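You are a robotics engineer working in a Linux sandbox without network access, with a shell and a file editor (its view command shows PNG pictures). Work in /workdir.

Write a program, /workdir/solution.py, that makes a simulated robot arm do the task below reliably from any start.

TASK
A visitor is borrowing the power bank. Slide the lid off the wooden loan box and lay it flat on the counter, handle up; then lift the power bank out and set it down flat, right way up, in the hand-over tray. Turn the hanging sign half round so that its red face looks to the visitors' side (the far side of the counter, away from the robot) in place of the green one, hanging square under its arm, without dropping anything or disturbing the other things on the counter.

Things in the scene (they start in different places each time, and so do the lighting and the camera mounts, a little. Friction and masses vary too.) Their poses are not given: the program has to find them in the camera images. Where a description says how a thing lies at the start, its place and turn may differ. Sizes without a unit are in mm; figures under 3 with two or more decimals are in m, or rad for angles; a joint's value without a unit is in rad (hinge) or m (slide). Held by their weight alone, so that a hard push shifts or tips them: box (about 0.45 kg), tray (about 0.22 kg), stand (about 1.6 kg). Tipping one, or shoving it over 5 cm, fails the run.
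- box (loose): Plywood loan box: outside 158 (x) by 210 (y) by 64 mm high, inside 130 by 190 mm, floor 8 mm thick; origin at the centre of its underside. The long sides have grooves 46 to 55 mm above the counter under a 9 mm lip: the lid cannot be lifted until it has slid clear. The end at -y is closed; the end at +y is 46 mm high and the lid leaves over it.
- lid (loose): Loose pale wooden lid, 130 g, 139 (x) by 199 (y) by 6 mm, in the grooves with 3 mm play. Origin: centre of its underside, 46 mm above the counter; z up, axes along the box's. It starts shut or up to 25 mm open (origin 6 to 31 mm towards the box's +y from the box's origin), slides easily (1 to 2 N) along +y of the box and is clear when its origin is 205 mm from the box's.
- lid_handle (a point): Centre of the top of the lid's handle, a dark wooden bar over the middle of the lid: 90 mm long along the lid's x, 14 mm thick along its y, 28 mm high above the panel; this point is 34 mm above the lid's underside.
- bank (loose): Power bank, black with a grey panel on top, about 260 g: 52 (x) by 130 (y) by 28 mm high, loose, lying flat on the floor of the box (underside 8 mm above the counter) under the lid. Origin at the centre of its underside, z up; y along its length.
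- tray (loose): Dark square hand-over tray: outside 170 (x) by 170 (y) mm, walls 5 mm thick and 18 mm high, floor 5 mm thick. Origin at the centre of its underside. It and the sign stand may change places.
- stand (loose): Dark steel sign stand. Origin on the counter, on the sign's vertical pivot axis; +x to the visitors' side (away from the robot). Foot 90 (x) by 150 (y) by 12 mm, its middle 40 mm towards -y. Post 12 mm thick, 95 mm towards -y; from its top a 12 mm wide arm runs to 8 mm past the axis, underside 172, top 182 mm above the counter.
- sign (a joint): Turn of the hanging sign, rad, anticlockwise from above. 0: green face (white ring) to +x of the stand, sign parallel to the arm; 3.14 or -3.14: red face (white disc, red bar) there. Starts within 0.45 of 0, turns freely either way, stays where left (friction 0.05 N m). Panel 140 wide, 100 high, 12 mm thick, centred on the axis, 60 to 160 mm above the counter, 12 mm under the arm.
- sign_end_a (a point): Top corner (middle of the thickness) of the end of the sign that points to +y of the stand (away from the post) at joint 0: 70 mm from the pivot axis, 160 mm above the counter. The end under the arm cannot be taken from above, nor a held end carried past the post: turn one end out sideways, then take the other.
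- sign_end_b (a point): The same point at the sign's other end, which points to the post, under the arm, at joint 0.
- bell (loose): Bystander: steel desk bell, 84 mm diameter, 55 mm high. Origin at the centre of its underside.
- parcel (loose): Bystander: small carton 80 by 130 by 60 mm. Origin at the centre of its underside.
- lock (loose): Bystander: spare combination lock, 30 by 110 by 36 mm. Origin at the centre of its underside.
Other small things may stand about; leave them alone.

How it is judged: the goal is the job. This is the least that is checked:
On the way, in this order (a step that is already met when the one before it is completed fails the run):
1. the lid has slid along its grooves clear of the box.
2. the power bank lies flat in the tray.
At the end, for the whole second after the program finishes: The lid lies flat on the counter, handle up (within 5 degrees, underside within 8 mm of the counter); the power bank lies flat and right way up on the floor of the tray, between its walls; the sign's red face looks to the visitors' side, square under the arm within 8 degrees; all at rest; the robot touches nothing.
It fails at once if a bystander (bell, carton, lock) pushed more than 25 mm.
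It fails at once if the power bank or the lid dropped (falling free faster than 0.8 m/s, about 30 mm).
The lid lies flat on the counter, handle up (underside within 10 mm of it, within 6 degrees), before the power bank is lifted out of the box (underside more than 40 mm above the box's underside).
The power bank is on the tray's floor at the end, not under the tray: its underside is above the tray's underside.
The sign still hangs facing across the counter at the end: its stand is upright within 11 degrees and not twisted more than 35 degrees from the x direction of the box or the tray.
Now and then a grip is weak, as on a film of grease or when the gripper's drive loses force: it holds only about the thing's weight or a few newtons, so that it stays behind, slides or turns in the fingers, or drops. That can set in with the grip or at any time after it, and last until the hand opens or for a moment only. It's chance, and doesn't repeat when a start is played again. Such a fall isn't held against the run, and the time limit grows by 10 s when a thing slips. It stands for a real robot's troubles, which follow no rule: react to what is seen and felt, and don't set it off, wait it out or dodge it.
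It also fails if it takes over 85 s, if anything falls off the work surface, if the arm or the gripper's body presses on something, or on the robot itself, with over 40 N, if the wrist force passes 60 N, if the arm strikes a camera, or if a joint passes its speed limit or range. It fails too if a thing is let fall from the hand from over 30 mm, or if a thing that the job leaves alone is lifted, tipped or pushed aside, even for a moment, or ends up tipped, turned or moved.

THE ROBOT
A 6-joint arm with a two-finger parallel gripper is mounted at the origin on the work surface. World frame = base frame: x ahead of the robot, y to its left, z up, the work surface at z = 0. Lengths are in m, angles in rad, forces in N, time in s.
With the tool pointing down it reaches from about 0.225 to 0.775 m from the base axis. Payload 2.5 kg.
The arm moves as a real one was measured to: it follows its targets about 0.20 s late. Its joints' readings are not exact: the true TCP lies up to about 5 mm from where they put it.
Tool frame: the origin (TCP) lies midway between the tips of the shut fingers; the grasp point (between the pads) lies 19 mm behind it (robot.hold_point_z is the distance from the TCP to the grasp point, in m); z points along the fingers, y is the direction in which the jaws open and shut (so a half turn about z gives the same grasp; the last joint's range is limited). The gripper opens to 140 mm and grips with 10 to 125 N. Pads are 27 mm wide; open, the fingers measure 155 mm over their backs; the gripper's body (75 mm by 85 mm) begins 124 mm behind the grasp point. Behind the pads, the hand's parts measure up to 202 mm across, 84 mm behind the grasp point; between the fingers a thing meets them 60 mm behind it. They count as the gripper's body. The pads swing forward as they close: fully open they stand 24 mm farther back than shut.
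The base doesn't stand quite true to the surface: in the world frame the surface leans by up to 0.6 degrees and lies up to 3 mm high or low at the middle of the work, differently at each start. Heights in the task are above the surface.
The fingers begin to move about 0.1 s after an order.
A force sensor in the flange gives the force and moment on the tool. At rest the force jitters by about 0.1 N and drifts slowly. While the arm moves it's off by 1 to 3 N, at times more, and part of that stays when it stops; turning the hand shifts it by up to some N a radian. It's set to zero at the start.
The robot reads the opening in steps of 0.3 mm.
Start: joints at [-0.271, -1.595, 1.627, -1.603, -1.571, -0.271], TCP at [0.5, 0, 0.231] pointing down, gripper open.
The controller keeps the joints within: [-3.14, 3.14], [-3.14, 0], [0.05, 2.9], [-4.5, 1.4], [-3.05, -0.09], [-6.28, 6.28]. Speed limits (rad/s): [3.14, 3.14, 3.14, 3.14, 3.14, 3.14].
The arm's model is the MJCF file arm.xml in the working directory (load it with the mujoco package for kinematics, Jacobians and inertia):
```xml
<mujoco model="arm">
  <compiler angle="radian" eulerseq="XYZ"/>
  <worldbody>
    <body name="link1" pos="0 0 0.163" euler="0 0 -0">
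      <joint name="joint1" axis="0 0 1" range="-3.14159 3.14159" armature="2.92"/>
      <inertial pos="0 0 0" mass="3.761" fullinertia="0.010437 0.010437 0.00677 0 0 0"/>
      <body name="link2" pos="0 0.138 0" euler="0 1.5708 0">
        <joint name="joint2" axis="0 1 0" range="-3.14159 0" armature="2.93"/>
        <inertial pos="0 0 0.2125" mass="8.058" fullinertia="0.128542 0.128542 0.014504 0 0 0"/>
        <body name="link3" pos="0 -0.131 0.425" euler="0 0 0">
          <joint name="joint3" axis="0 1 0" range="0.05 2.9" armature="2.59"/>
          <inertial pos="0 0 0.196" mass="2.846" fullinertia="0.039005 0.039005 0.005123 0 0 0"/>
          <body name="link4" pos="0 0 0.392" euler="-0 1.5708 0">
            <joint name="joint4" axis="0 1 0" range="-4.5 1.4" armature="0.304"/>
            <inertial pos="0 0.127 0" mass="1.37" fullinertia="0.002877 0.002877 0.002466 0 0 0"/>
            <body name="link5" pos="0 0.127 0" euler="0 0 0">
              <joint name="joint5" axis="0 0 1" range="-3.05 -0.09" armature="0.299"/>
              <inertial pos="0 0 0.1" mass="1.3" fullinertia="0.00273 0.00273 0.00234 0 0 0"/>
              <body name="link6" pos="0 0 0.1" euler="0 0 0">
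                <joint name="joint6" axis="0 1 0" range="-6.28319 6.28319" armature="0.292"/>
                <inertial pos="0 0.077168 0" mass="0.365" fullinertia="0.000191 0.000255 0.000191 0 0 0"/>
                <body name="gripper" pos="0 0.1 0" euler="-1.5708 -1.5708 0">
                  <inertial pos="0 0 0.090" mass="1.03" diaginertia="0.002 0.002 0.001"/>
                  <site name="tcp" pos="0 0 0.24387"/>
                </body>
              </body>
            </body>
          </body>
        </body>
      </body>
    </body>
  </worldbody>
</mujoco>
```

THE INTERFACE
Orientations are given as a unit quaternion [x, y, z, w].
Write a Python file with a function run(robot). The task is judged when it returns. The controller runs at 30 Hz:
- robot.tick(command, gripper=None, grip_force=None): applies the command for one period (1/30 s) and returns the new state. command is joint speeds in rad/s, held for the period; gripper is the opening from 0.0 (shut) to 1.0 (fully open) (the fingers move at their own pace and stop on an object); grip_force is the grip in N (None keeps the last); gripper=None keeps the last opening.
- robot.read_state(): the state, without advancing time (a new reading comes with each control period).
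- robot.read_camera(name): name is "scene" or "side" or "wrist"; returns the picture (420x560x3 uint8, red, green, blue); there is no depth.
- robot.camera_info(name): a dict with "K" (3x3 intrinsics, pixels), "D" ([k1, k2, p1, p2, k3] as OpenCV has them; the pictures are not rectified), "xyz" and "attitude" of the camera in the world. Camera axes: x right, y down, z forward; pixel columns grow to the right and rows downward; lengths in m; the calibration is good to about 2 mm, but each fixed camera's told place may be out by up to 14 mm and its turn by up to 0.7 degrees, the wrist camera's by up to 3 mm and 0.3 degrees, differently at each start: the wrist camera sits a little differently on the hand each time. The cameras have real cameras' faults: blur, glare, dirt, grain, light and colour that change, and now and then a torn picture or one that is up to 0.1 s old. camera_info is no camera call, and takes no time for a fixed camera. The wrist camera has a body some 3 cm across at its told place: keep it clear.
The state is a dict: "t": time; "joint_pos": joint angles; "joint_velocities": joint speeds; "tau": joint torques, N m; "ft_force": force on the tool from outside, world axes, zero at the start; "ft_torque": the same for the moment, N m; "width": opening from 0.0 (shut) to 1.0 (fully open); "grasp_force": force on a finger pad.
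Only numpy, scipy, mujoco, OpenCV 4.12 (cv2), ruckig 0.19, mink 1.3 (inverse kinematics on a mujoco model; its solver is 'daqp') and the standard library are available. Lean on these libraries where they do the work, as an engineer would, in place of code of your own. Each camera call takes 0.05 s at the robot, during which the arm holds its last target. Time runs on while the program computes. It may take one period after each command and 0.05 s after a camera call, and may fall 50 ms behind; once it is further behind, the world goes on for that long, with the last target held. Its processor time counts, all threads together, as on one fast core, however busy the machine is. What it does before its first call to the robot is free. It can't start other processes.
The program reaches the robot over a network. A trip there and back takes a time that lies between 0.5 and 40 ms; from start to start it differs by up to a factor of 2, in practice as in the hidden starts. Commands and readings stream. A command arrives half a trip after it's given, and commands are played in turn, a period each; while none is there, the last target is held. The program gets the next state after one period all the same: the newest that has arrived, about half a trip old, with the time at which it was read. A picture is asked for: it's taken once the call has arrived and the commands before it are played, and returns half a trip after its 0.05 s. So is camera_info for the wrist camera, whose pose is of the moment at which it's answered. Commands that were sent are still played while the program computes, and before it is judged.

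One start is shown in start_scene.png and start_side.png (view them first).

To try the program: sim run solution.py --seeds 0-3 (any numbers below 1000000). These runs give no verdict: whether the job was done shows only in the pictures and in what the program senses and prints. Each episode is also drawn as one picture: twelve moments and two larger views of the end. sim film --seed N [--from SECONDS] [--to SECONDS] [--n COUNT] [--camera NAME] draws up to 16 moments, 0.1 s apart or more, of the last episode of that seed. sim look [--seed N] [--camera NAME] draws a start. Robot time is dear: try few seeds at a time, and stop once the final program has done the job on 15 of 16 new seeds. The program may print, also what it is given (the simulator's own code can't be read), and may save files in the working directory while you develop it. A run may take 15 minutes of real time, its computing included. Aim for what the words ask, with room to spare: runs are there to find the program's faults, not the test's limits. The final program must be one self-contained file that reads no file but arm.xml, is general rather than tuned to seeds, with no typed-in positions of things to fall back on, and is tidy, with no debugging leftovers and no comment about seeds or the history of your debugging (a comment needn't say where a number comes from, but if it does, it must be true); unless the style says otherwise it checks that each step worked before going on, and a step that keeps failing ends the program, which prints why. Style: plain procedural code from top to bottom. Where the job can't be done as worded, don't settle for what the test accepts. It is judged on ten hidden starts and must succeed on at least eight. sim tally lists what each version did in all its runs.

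View /workdir/start_scene.png

View /workdir/start_side.png

```bash
cd /workdir; ls -la; cat arm.xml; sim --help; sim run --help; sim look --help; sim film --help; nproc; python -V
```

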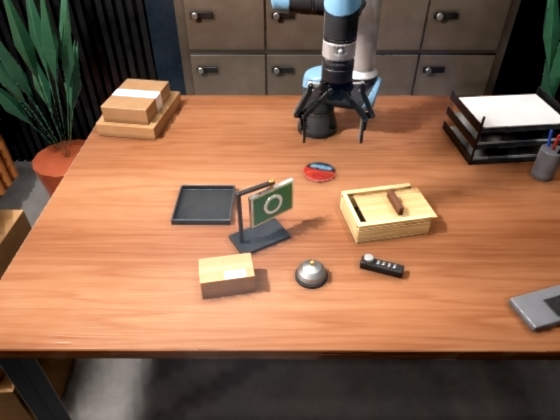

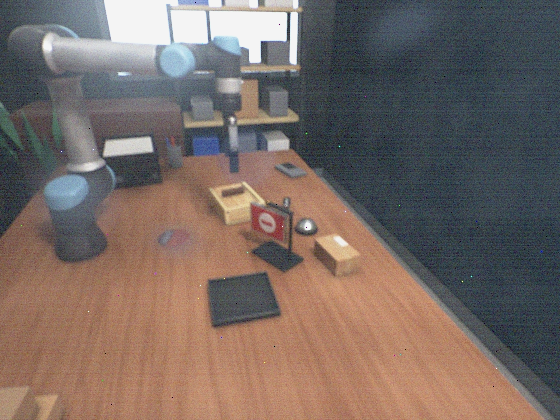

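```text
total 736
drwxr-xr-x  3 agent agent   4096 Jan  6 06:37 .
drwxr-xr-x 23 root  root    4096 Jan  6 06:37 ..
-rw-r--r--  1 agent agent   1910 Jan  1  1970 arm.xml
drwxr-xr-x  2 agent agent   4096 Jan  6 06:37 pics
-rw-r--r--  1 agent agent 258550 Jan  1  1970 start_scene.png
-rw-r--r--  1 agent agent 472133 Jan  1  1970 start_side.png
<mujoco model="arm">
  <compiler angle="radian" eulerseq="XYZ"/>
  <worldbody>
    <body name="link1" pos="0 0 0.163" euler="0 0 -0">
      <joint name="joint1" axis="0 0 1" range="-3.14159 3.14159" armature="2.92"/>
      <inertial pos="0 0 0" mass="3.761" fullinertia="0.010437 0.010437 0.00677 0 0 0"/>
      <body name="link2" pos="0 0.138 0" euler="0 1.5708 0">
        <joint name="joint2" axis="0 1 0" range="-3.14159 0" armature="2.93"/>
        <inertial pos="0 0 0.2125" mass="8.058" fullinertia="0.128542 0.128542 0.014504 0 0 0"/>
        <body name="link3" pos="0 -0.131 0.425" euler="0 0 0">
          <joint name="joint3" axis="0 1 0" range="0.05 2.9" armature="2.59"/>
          <inertial pos="0 0 0.196" mass="2.846" fullinertia="0.039005 0.039005 0.005123 0 0 0"/>
          <body name="link4" pos="0 0 0.392" euler="-0 1.5708 0">
            <joint name="joint4" axis="0 1 0" range="-4.5 1.4" armature="0.304"/>
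            <inertial pos="0 0.127 0" mass="1.37" fullinertia="0.002877 0.002877 0.002466 0 0 0"/>
            <body name="link5" pos="0 0.127 0" euler="0 0 0">
              <joint name="joint5" axis="0 0 1" range="-3.05 -0.09" armature="0.299"/>
              <inertial pos="0 0 0.1" mass="1.3" fullinertia="0.00273 0.00273 0.00234 0 0 0"/>
              <body name="link6" pos="0 0 0.1" euler="0 0 0">
                <joint name="joint6" axis="0 1 0" range="-6.28319 6.28319" armature="0.292"/>
                <inertial pos="0 0.077168 0" mass="0.365" fullinertia="0.000191 0.000255 0.000191 0 0 0"/>
                <body name="gripper" pos="0 0.1 0" euler="-1.5708 -1.5708 0">
                  <inertial pos="0 0 0.090" mass="1.03" diaginertia="0.002 0.002 0.001"/>
                  <site name="tcp" pos="0 0 0.24387"/>
                </body>
              </body>
            </body>
          </body>
        </body>
      </body>
    </body>
  </worldbody>
</mujoco>usage: sim [-h] {run,look,film,tally} ...

positional arguments:
  {run,look,film,tally}

options:
  -h, --help            show this help message and exit
usage: sim run [-h] [--seeds SEEDS] [--film] program

positional arguments:
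  program

options:
  -h, --help     show this help message and exit
  --seeds SEEDS
  --film
usage: sim look [-h] [--seed SEED] [--camera CAMERA]

options:
  -h, --help       show this help message and exit
  --seed SEED
  --camera CAMERA
usage: sim film [-h] [--seed SEED] [--from START] [--to STOP] [--n N]
                [--camera CAMERA]

options:
  -h, --help       show this help message and exit
  --seed SEED
  --from START
  --to STOP
  --n N
  --camera CAMERA
4
Python 3.13.15
```

```bash
cd /workdir; for s in 0 1 2 3 4 5 6 7 8 9 10 11; do sim look --seed $s --camera scene; done; sim look --seed 0 --camera wrist; sim look --seed 1; ls pics; sim tally
```

```text
picture: /workdir/pics/look_1.png
picture: /workdir/pics/look_2.png
picture: /workdir/pics/look_3.png
picture: /workdir/pics/look_4.png
picture: /workdir/pics/look_5.png
picture: /workdir/pics/look_6.png
picture: /workdir/pics/look_7.png
picture: /workdir/pics/look_8.png
picture: /workdir/pics/look_9.png
picture: /workdir/pics/look_10.png
picture: /workdir/pics/look_11.png
picture: /workdir/pics/look_12.png
picture: /workdir/pics/look_13.png
picture: /workdir/pics/look_14.png
look_1.png
look_10.png
look_11.png
look_12.png
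look_13.png
look_14.png
look_2.png
look_3.png
look_4.png
look_5.png
look_6.png
look_7.png
look_8.png
look_9.png
no runs yet
```

```bash
cd /workdir; python -c "
import cv2,numpy as np
ims=[cv2.imread(f'pics/look_{i}.png') for i in range(1,15)]
print([i.shape for i in ims])
cv2.imwrite('m.png',np.vstack([np.hstack(ims[r*3:r*3+3]) for r in range(4)]))
"
```

View /workdir/m.png

View /workdir/pics/look_13.png

```text
[(420, 560, 3), (420, 560, 3), (420, 560, 3), (420, 560, 3), (420, 560, 3), (420, 560, 3), (420, 560, 3), (420, 560, 3), (420, 560, 3), (420, 560, 3), (420, 560, 3), (420, 560, 3), (420, 560, 3), (420, 560, 3)]
```

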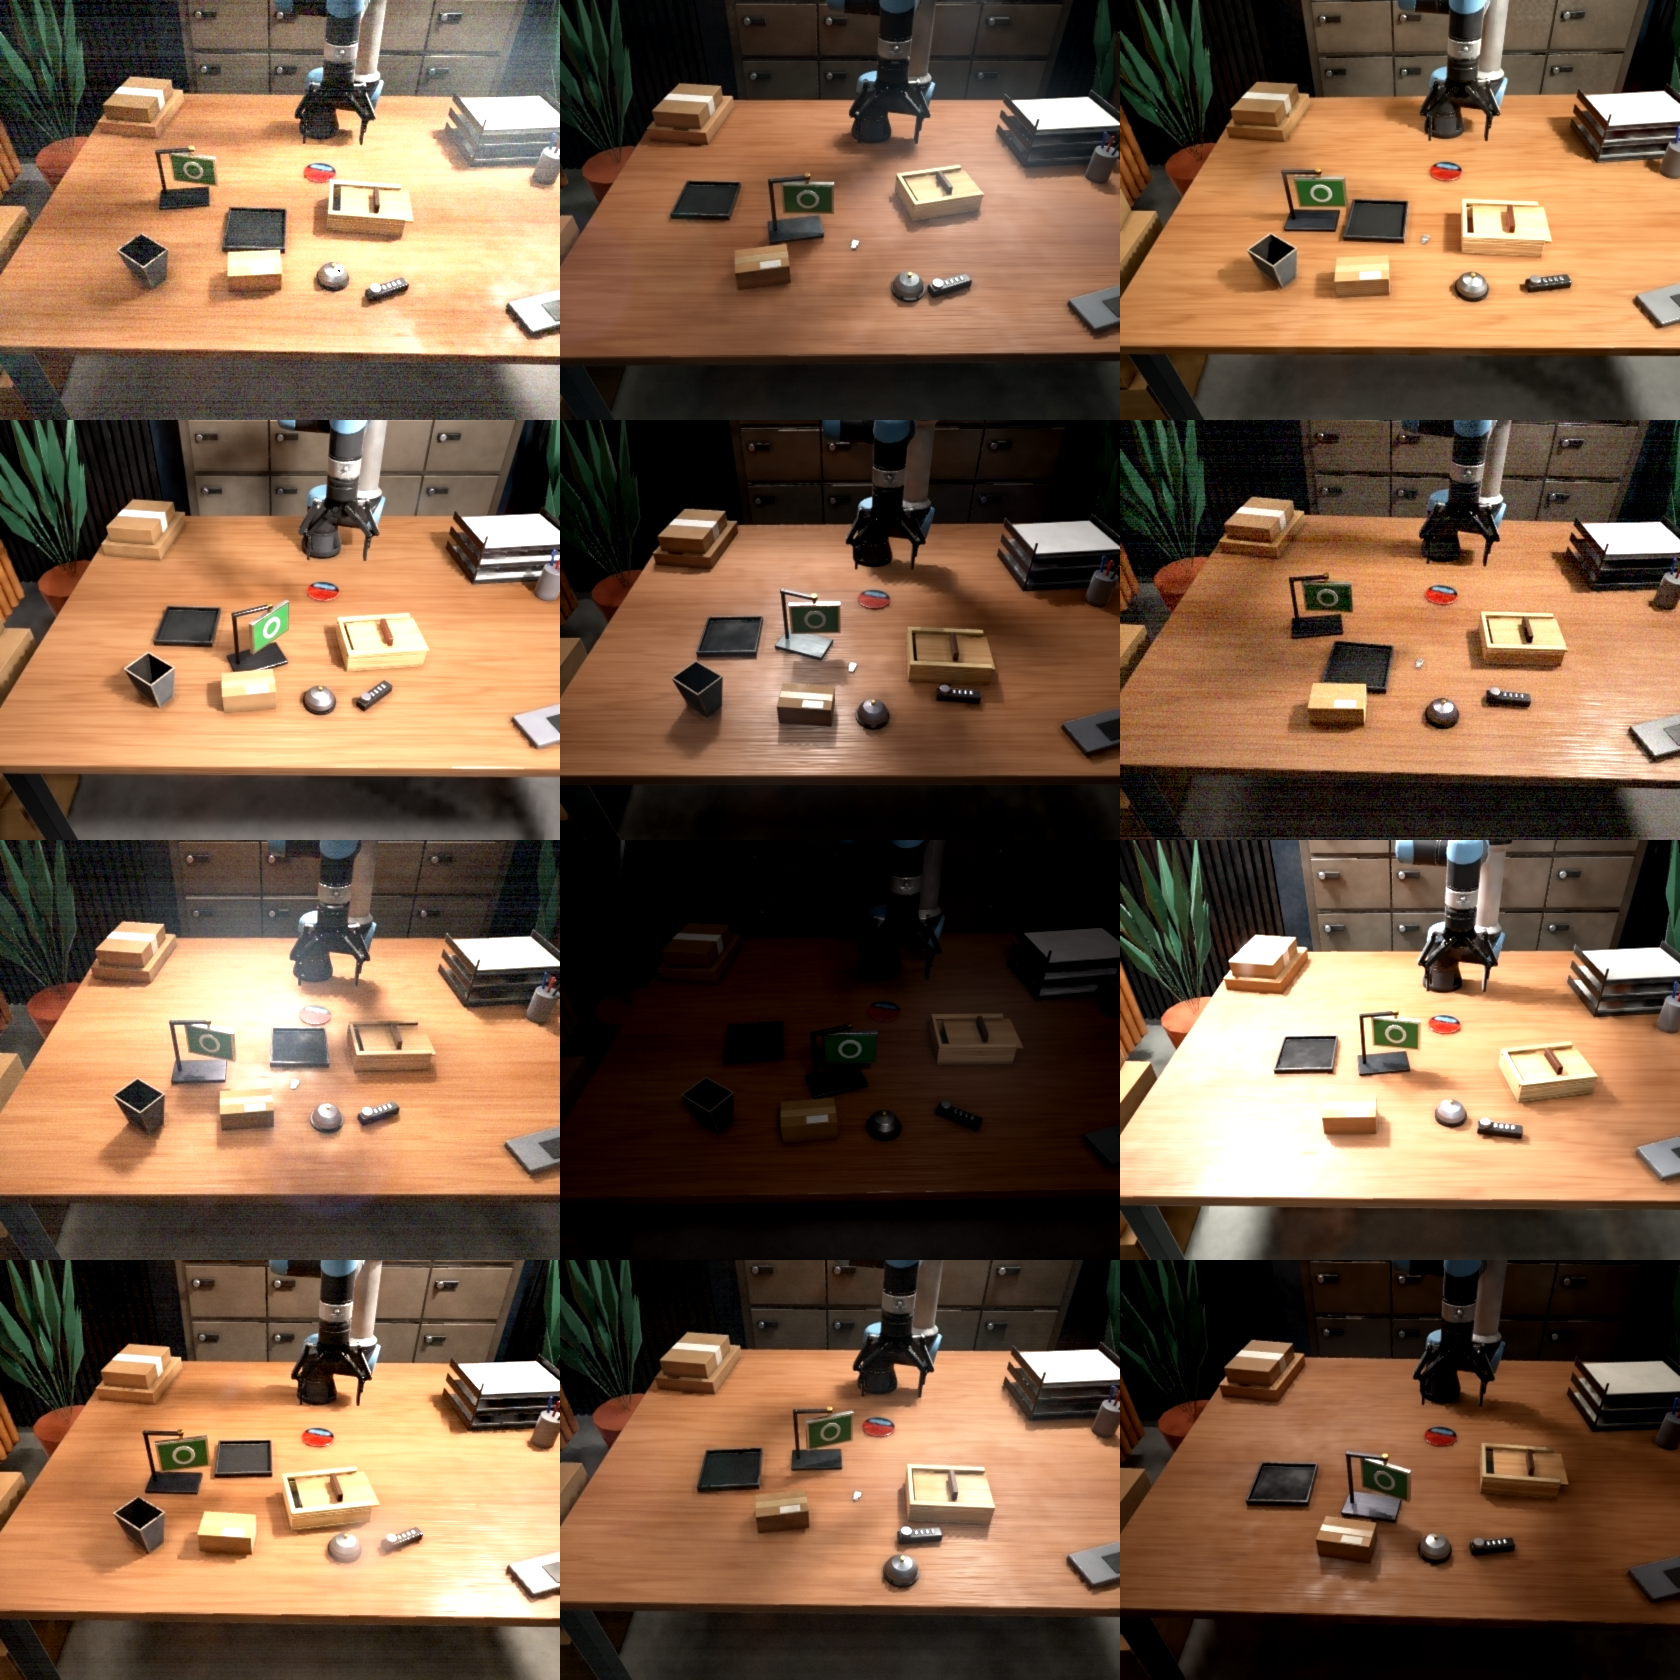

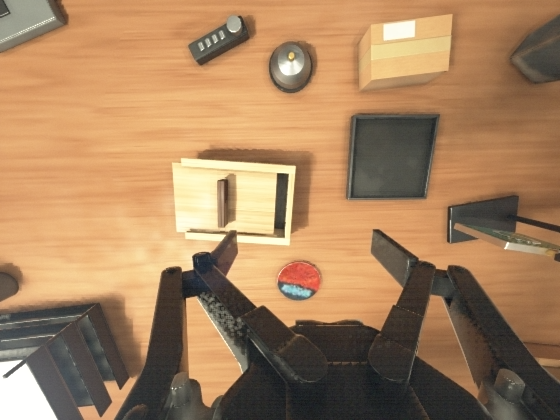

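```bash
cd /workdir; for s in 0 1 2 3 4 5 6 7 8 9 10 11; do sim look --seed $s --camera wrist; done >/dev/null; python -c "
import cv2,numpy as np
ims=[cv2.imread(f'pics/look_{i}.png') for i in range(15,27)]
cv2.imwrite('m.png',np.vstack([np.hstack(ims[r*3:r*3+3]) for r in range(4)]))
"
mkdir -p dev; cat > dev/info.py <<'E'
import numpy as np, mujoco
from scipy.spatial.transform import Rotation as R
def run(robot):
    np.set_printoptions(precision=4,suppress=True)
    m=mujoco.MjModel.from_xml_path('arm.xml');d=mujoco.MjData(m)
    s=robot.read_state();print(s, robot.hold_point_z, [a for a in dir(robot) if a[0]!='_'])
    d.qpos[:]=s['joint_pos'];mujoco.mj_kinematics(m,d)
    p=d.site_xpos[0].copy();Rt=d.site_xmat[0].reshape(3,3).copy();print(p,Rt)
    for c in ['scene','side','wrist']:
        i=robot.camera_info(c);print(c,i)
    Rc=R.from_quat(i['attitude']).as_matrix()
    print(Rt.T@(np.array(i['xyz'])-p),Rt.T@Rc)
    for k in range(40):
        s=robot.tick(np.zeros(6),0.0,20)
        print(round(s['t'],3),round(s['width'],3),round(s['grasp_force'],2),end=' | ')
E
sim run dev/info.py --seeds 0
```

View /workdir/m.png

```text
seed 0: ran (2.63 s)
  peaks (forces smoothed over 0.04 s; joint_speed as a share of its limit): {'wrist_N': 0.33, 'joint_speed': 0.0}
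  printed:
    {'t': 0.0, 'joint_pos': array([-0.2713, -1.5945,  1.6272, -1.6035, -1.5708, -0.2713]), 'joint_velocities': array([ 0.0005, -0.0002, -0.0007, -0.0009, -0.0008, -0.0001]), 'tau': array([ -0.1108, -22.3441, -23.6918,  -2.6798,  -0.0178,   0.0183]), 'ft_force': array([0., 0., 0.]), 'ft_torque': array([-0.    , -0.0005,  0.0003]), 'grasp_force': 0.0, 'width': 1.000892857142857} 0.0188 ['MotionError', 'camera_info', 'hold_point_z', 'read_camera', 'read_state', 'tick']
    [0.5    0.     0.2312] [[ 1.  0. -0.]
     [ 0. -1. -0.]
     [-0.  0. -1.]]
    scene {'K': array([[467.8012,   0.    , 279.5   ],
           [  0.    , 467.8012, 209.5   ],
           [  0.    ,   0.    ,   1.    ]]), 'D': array([0., 0., 0., 0., 0.]), 'xyz': array([ 1.5541, -0.1321,  0.9088]), 'attitude': array([ 0.6321,  0.6465, -0.2988, -0.3052])}
    side {'K': array([[361.2817,   0.    , 279.5   ],
           [  0.    , 361.2817, 209.5   ],
           [  0.    ,   0.    ,   1.    ]]), 'D': array([-0.,  0.,  0.,  0.,  0.]), 'xyz': array([ 0.3583, -1.1403,  0.6223]), 'attitude': array([ 0.8413, -0.109 ,  0.0683, -0.5251])}
    wrist {'K': array([[202.9216,   0.    , 285.5059],
           [  0.    , 202.9562, 210.531 ],
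           [  0.    ,   0.    ,   1.    ]]), 'D': array([0., 0., 0., 0., 0.]), 'xyz': array([0.5804, 0.018 , 0.4545]), 'attitude': array([-0.7018,  0.702 ,  0.0861, -0.0857])}
    [ 0.0804 -0.018  -0.2234] [[-0.0004 -0.9705 -0.2411]
     [ 1.     -0.0002 -0.0006]
     [ 0.0005 -0.2411  0.9705]]
    0.033 1.001 0.0 | 0.067 1.001 0.0 | 0.1 1.001 0.0 | 0.133 0.959 0.0 | 0.167 0.9 0.0 | 0.2 0.841 0.0 | 0.233 0.782 0.0 | 0.267 0.721 0.0 | 0.3 0.662 0.0 | 0.333 0.603 0.0 | 0.367 0.544 0.0 | 0.4 0.483 0.0 | 0.433 0.424 0.0 | 0.467 0.365 0.0 | 0.5 0.306 0.0 | 0.533 0.244 0.0 | 0.567 0.185 0.0 | 0.6 0.126 0.0 | 0.633 0.067 0.0 | 0.667 0.013 0.0 | 0.7 0.002 0.0 | 0.733 0.0 0.0 | 0.767 0.0 0.0 | 0.8 0.0 0.0 | 0.833 0.0 0.0 | 0.867 0.0 0.0 | 0.9 0.0 0.0 | 0.933 0.0 0.0 | 0.967 0.0 0.0 | 1.0 0.0 0.0 | 1.033 0.0 0.0 | 1.067 0.0 0.0 | 1.1 0.0 0.0 | 1.133 0.0 0.0 | 1.167 0.0 0.0 | 1.2 0.0 0.0 | 1.233 0.0 0.0 | 1.267 0.0 0.0 | 1.3 0.0 0.0 | 1.333 0.0 0.0 | 
seed 0 drawn, picture: /workdir/pics/film_1_0.png
1 run
```

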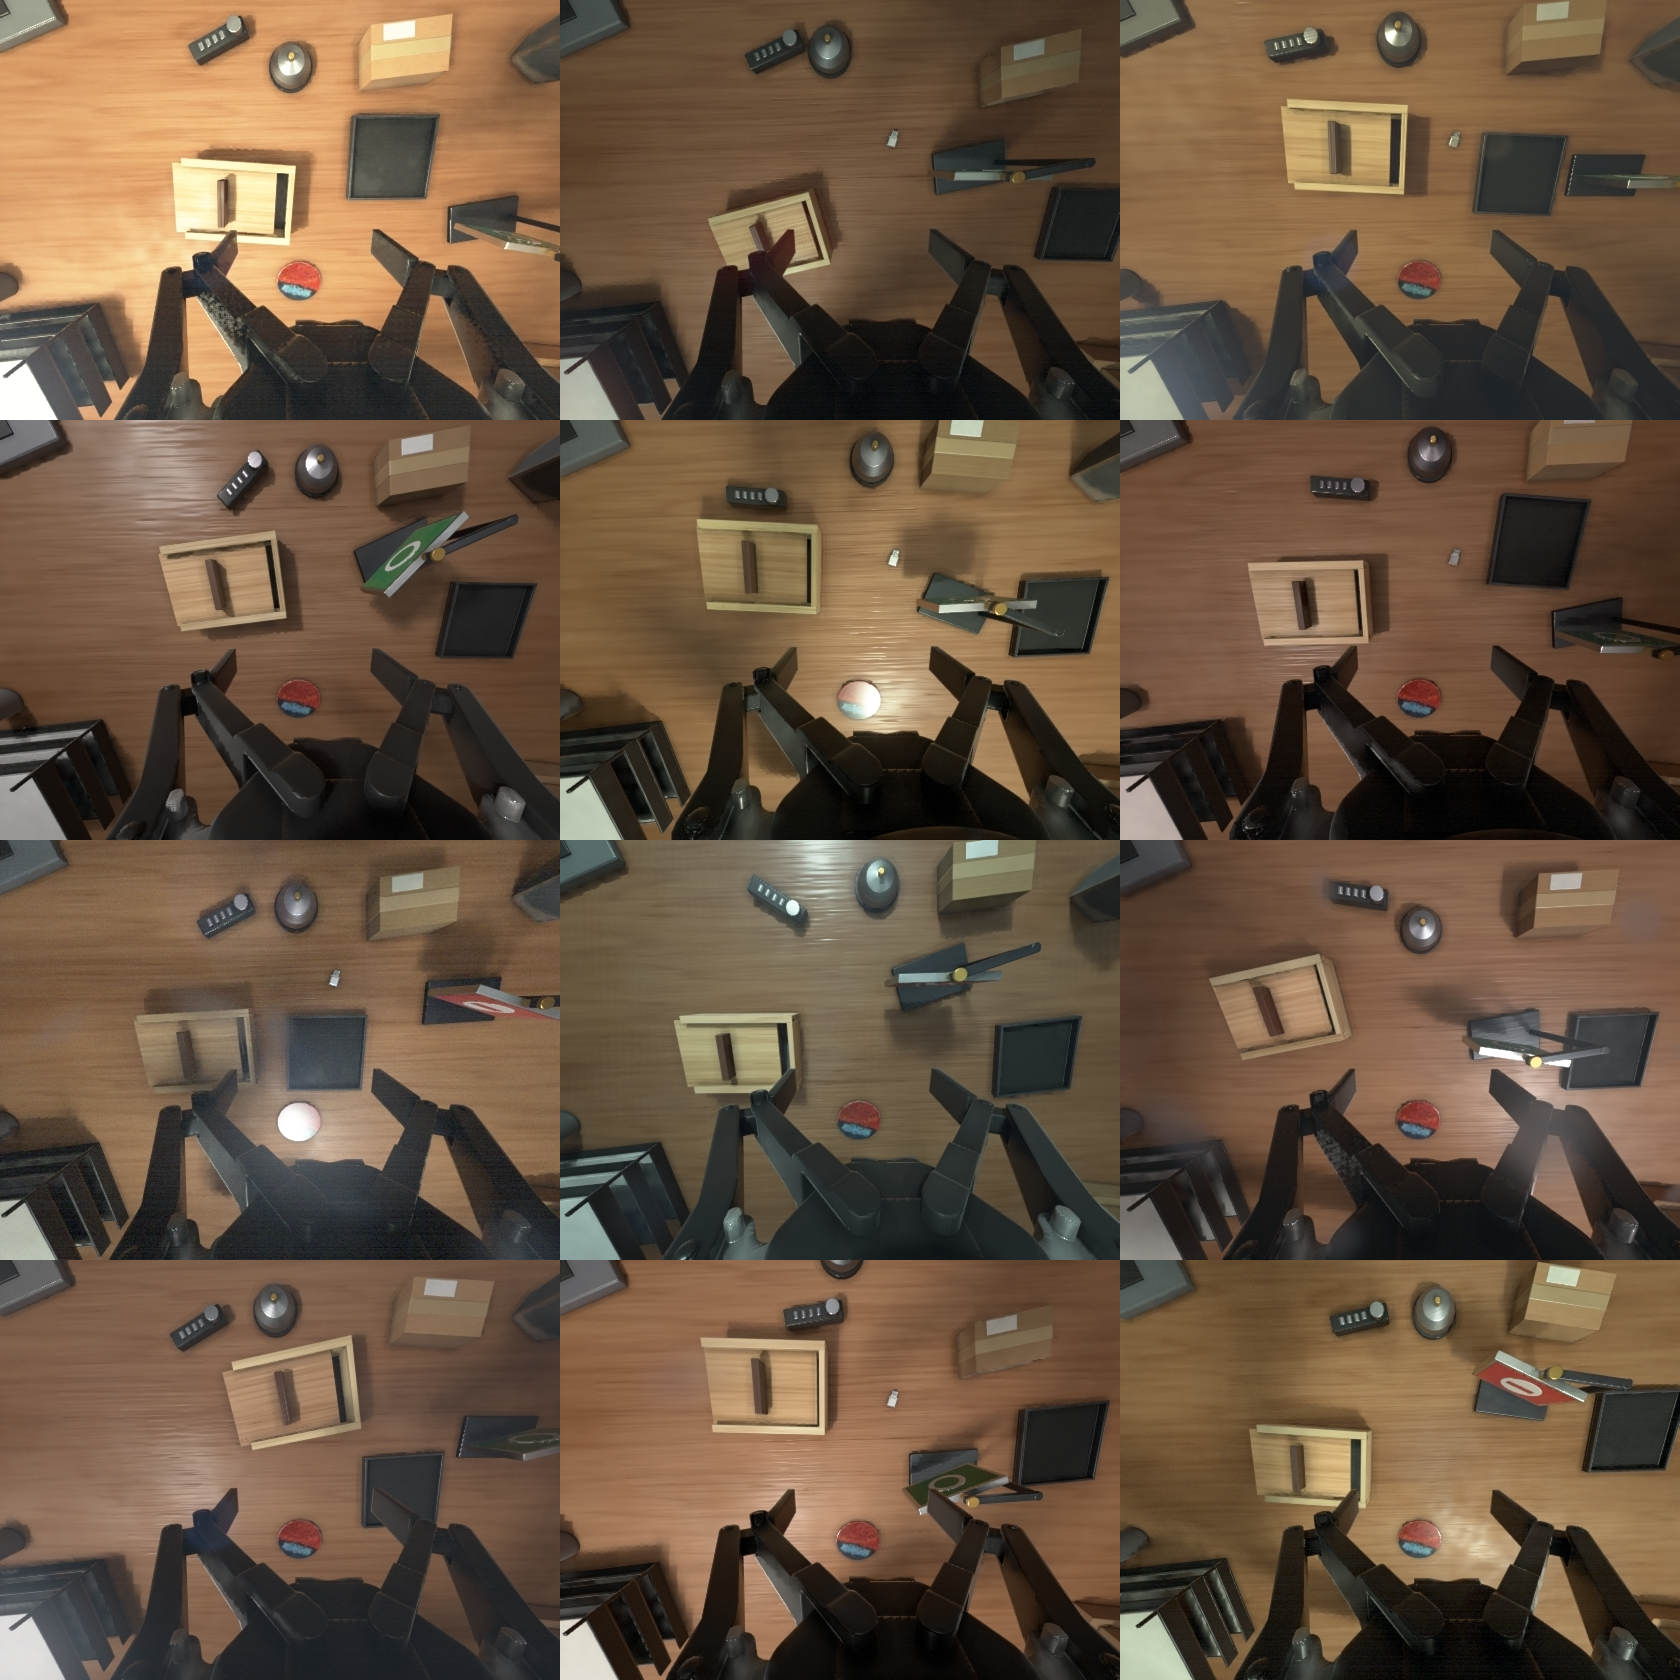

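```bash
cd /workdir; mkdir -p data; cat > dev/collect.py <<'E'
import numpy as np, mujoco, pickle, time, os
from scipy.spatial.transform import Rotation as R
m=mujoco.MjModel.from_xml_path('arm.xml');d=mujoco.MjData(m)
def fk(q):
    d.qpos[:]=q;mujoco.mj_kinematics(m,d);mujoco.mj_comPos(m,d)
    return d.site_xpos[0].copy(),d.site_xmat[0].reshape(3,3).copy()
def ik(q,p,yaw):
    Rt=R.from_euler('z',yaw).as_matrix()@np.diag([1,-1,-1.]);q=q.copy()
    for _ in range(5):
        pp,RR=fk(q);J=np.zeros((6,6));mujoco.mj_jacSite(m,d,J[:3],J[3:],0)
        q+=np.linalg.solve(J,np.r_[p-pp,R.from_matrix(Rt@RR.T).as_rotvec()])
    return q
def run(robot):
    np.set_printoptions(precision=4,suppress=True,linewidth=150)
    s=robot.read_state();q=s['joint_pos'].copy();cur=np.r_[fk(q)[0],0];views=[];log=[]
    def snap():
        im=robot.read_camera('wrist');i=robot.camera_info('wrist');s=robot.read_state()
        p,Rt=fk(s['joint_pos']);Rc=R.from_quat(i['attitude']).as_matrix()
        print(round(s['t'],2),Rt.T@(i['xyz']-p),R.from_matrix(Rt.T@Rc).as_rotvec(),(s['joint_pos']-q)*1e3,s['ft_force'])
        views.append(dict(im=im,info=i,s=s))
    snap();print(views[0]['info']['K'].ravel(),views[0]['info']['D'])
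    for g in [(0.40,0.18,0.31,0),(0.40,-0.08,0.31,0),(0.40,-0.32,0.31,0),(0.5,-0.28,0.24,1.0)]:
        g=np.array(g);n=33
        for k in range(1,n+16):
            u=min(k/n,1);u=u**3*(10-15*u+6*u*u);x=cur+(g-cur)*u
            qn=ik(q,x[:3],x[3]);s=robot.tick((qn-q)*30);q=qn;log.append((q.copy(),s))
        cur=g;snap()
    n=len(os.listdir('data'))
    pickle.dump(dict(views=views,log=log),open(f'data/c{int(time.time()*1000)}.pkl','wb'))
E
sim run dev/collect.py --seeds 0-3; ls data
```

```text
seed 0: ran (7.96 s)
  peaks (forces smoothed over 0.04 s; joint_speed as a share of its limit): {'wrist_N': 1.42, 'joint_speed': 0.4}
  printed:
    0.05 [ 0.0804 -0.018  -0.2234] [-0.1908 -0.1917  1.5626] [0.    0.    0.    0.    0.    0.012] [-0.0398 -0.0261  0.0123]
    [202.9216   0.     285.5059   0.     202.9562 210.531    0.       0.       1.    ] [0. 0. 0. 0. 0.]
    1.7 [ 0.0804 -0.018  -0.2234] [-0.1907 -0.1916  1.5626] [-0.1602  0.0121  0.0724 -0.0804  0.0047 -0.1758] [ 0.2132  0.2486 -0.7399]
    3.35 [ 0.0804 -0.018  -0.2233] [-0.1908 -0.1917  1.5626] [ 0.2176 -0.022   0.0168  0.007   0.0052  0.2619] [-0.0715  0.2442 -0.0778]
    5.01 [ 0.0804 -0.018  -0.2234] [-0.1908 -0.1917  1.5626] [ 0.0997 -0.1042  0.1202 -0.0033  0.0062  0.12  ] [-0.6435  0.5632 -0.9136]
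    6.66 [ 0.0804 -0.018  -0.2234] [-0.1908 -0.1916  1.5626] [-0.0751 -0.0518  0.0056  0.0703 -0.003   0.3452] [-8.1748 -1.9492  0.2807]
seed 1: ran (7.96 s)
  peaks (forces smoothed over 0.04 s; joint_speed as a share of its limit): {'wrist_N': 1.43, 'joint_speed': 0.4}
  printed:
    0.05 [ 0.0804 -0.018  -0.2233] [-0.1908 -0.1917  1.5626] [0. 0. 0. 0. 0. 0.] [-0.0118  0.0128  0.1525]
    [202.9216   0.     285.5059   0.     202.9562 210.531    0.       0.       1.    ] [0. 0. 0. 0. 0.]
    1.7 [ 0.0804 -0.018  -0.2234] [-0.1908 -0.1916  1.5626] [-0.1722  0.0121  0.0724 -0.0924  0.0047 -0.1878] [0.734  0.1497 0.067 ]
    3.35 [ 0.0804 -0.018  -0.2233] [-0.1908 -0.1917  1.5626] [ 0.2176 -0.022   0.0168  0.007  -0.0068  0.2499] [0.1056 0.7809 0.0759]
    5.01 [ 0.0804 -0.018  -0.2233] [-0.1908 -0.1917  1.5626] [ 0.0997 -0.1042  0.1202 -0.0033  0.0062  0.12  ] [0.3221 0.7057 0.3918]
    6.66 [ 0.0804 -0.018  -0.2233] [-0.1908 -0.1917  1.5626] [-0.0631 -0.0518  0.0056  0.0583  0.009   0.3332] [2.6281 5.3895 0.1074]
seed 2: ran (7.96 s)
  peaks (forces smoothed over 0.04 s; joint_speed as a share of its limit): {'wrist_N': 1.42, 'joint_speed': 0.4}
  printed:
    0.05 [ 0.0804 -0.018  -0.2233] [-0.1908 -0.1917  1.5626] [0. 0. 0. 0. 0. 0.] [-0.0058  0.0547 -0.1252]
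    [202.9216   0.     285.5059   0.     202.9562 210.531    0.       0.       1.    ] [0. 0. 0. 0. 0.]
    1.7 [ 0.0804 -0.018  -0.2234] [-0.1907 -0.1916  1.5626] [-0.1602  0.0121  0.0724 -0.0804  0.0047 -0.1878] [ 0.1745 -1.1786 -0.1212]
    3.35 [ 0.0804 -0.018  -0.2233] [-0.1908 -0.1916  1.5626] [ 0.2176 -0.022   0.0288  0.007   0.0052  0.2379] [ 0.8396 -0.5958  0.4954]
    5.01 [ 0.0804 -0.018  -0.2233] [-0.1908 -0.1917  1.5626] [ 0.0997 -0.1162  0.1322 -0.0033  0.0062  0.108 ] [ 0.863  -0.0782 -0.2476]
    6.66 [ 0.0804 -0.018  -0.2233] [-0.1908 -0.1917  1.5626] [-0.0751 -0.0518  0.0056  0.0583 -0.003   0.3332] [-1.0413  1.2045 -0.0168]
seed 3: ran (7.96 s)
  peaks (forces smoothed over 0.04 s; joint_speed as a share of its limit): {'wrist_N': 1.42, 'joint_speed': 0.4}
  printed:
    0.05 [ 0.0804 -0.018  -0.2233] [-0.1908 -0.1917  1.5626] [0. 0. 0. 0. 0. 0.] [ 0.0252 -0.0707  0.1744]
    [202.9216   0.     285.5059   0.     202.9562 210.531    0.       0.       1.    ] [0. 0. 0. 0. 0.]
    1.7 [ 0.0804 -0.018  -0.2234] [-0.1908 -0.1916  1.5626] [-0.1602  0.0121  0.0724 -0.0924  0.0047 -0.1878] [-0.6041 -0.8488 -1.0714]
    3.36 [ 0.0804 -0.018  -0.2233] [-0.1908 -0.1917  1.5626] [ 0.1936 -0.022   0.0168  0.007  -0.0068  0.2259] [-0.0837 -0.7359 -1.0152]
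    5.01 [ 0.0804 -0.018  -0.2233] [-0.1908 -0.1917  1.5626] [ 0.1117 -0.1162  0.1322 -0.0033 -0.0058  0.12  ] [-0.7796  0.3531 -0.9703]
    6.66 [ 0.0804 -0.018  -0.2234] [-0.1908 -0.1917  1.5626] [-0.0751 -0.0518  0.0056  0.0703  0.009   0.3332] [-2.001   0.6056  0.2938]
seed 0 drawn, picture: /workdir/pics/film_5_0.png
seed 1 drawn, picture: /workdir/pics/film_5_1.png
seed 2 drawn, picture: /workdir/pics/film_5_2.png
seed 3 drawn, picture: /workdir/pics/film_5_3.png
4 run
c1799217627640.pkl
c1799217627978.pkl
c1799217628411.pkl
c1799217628516.pkl
```

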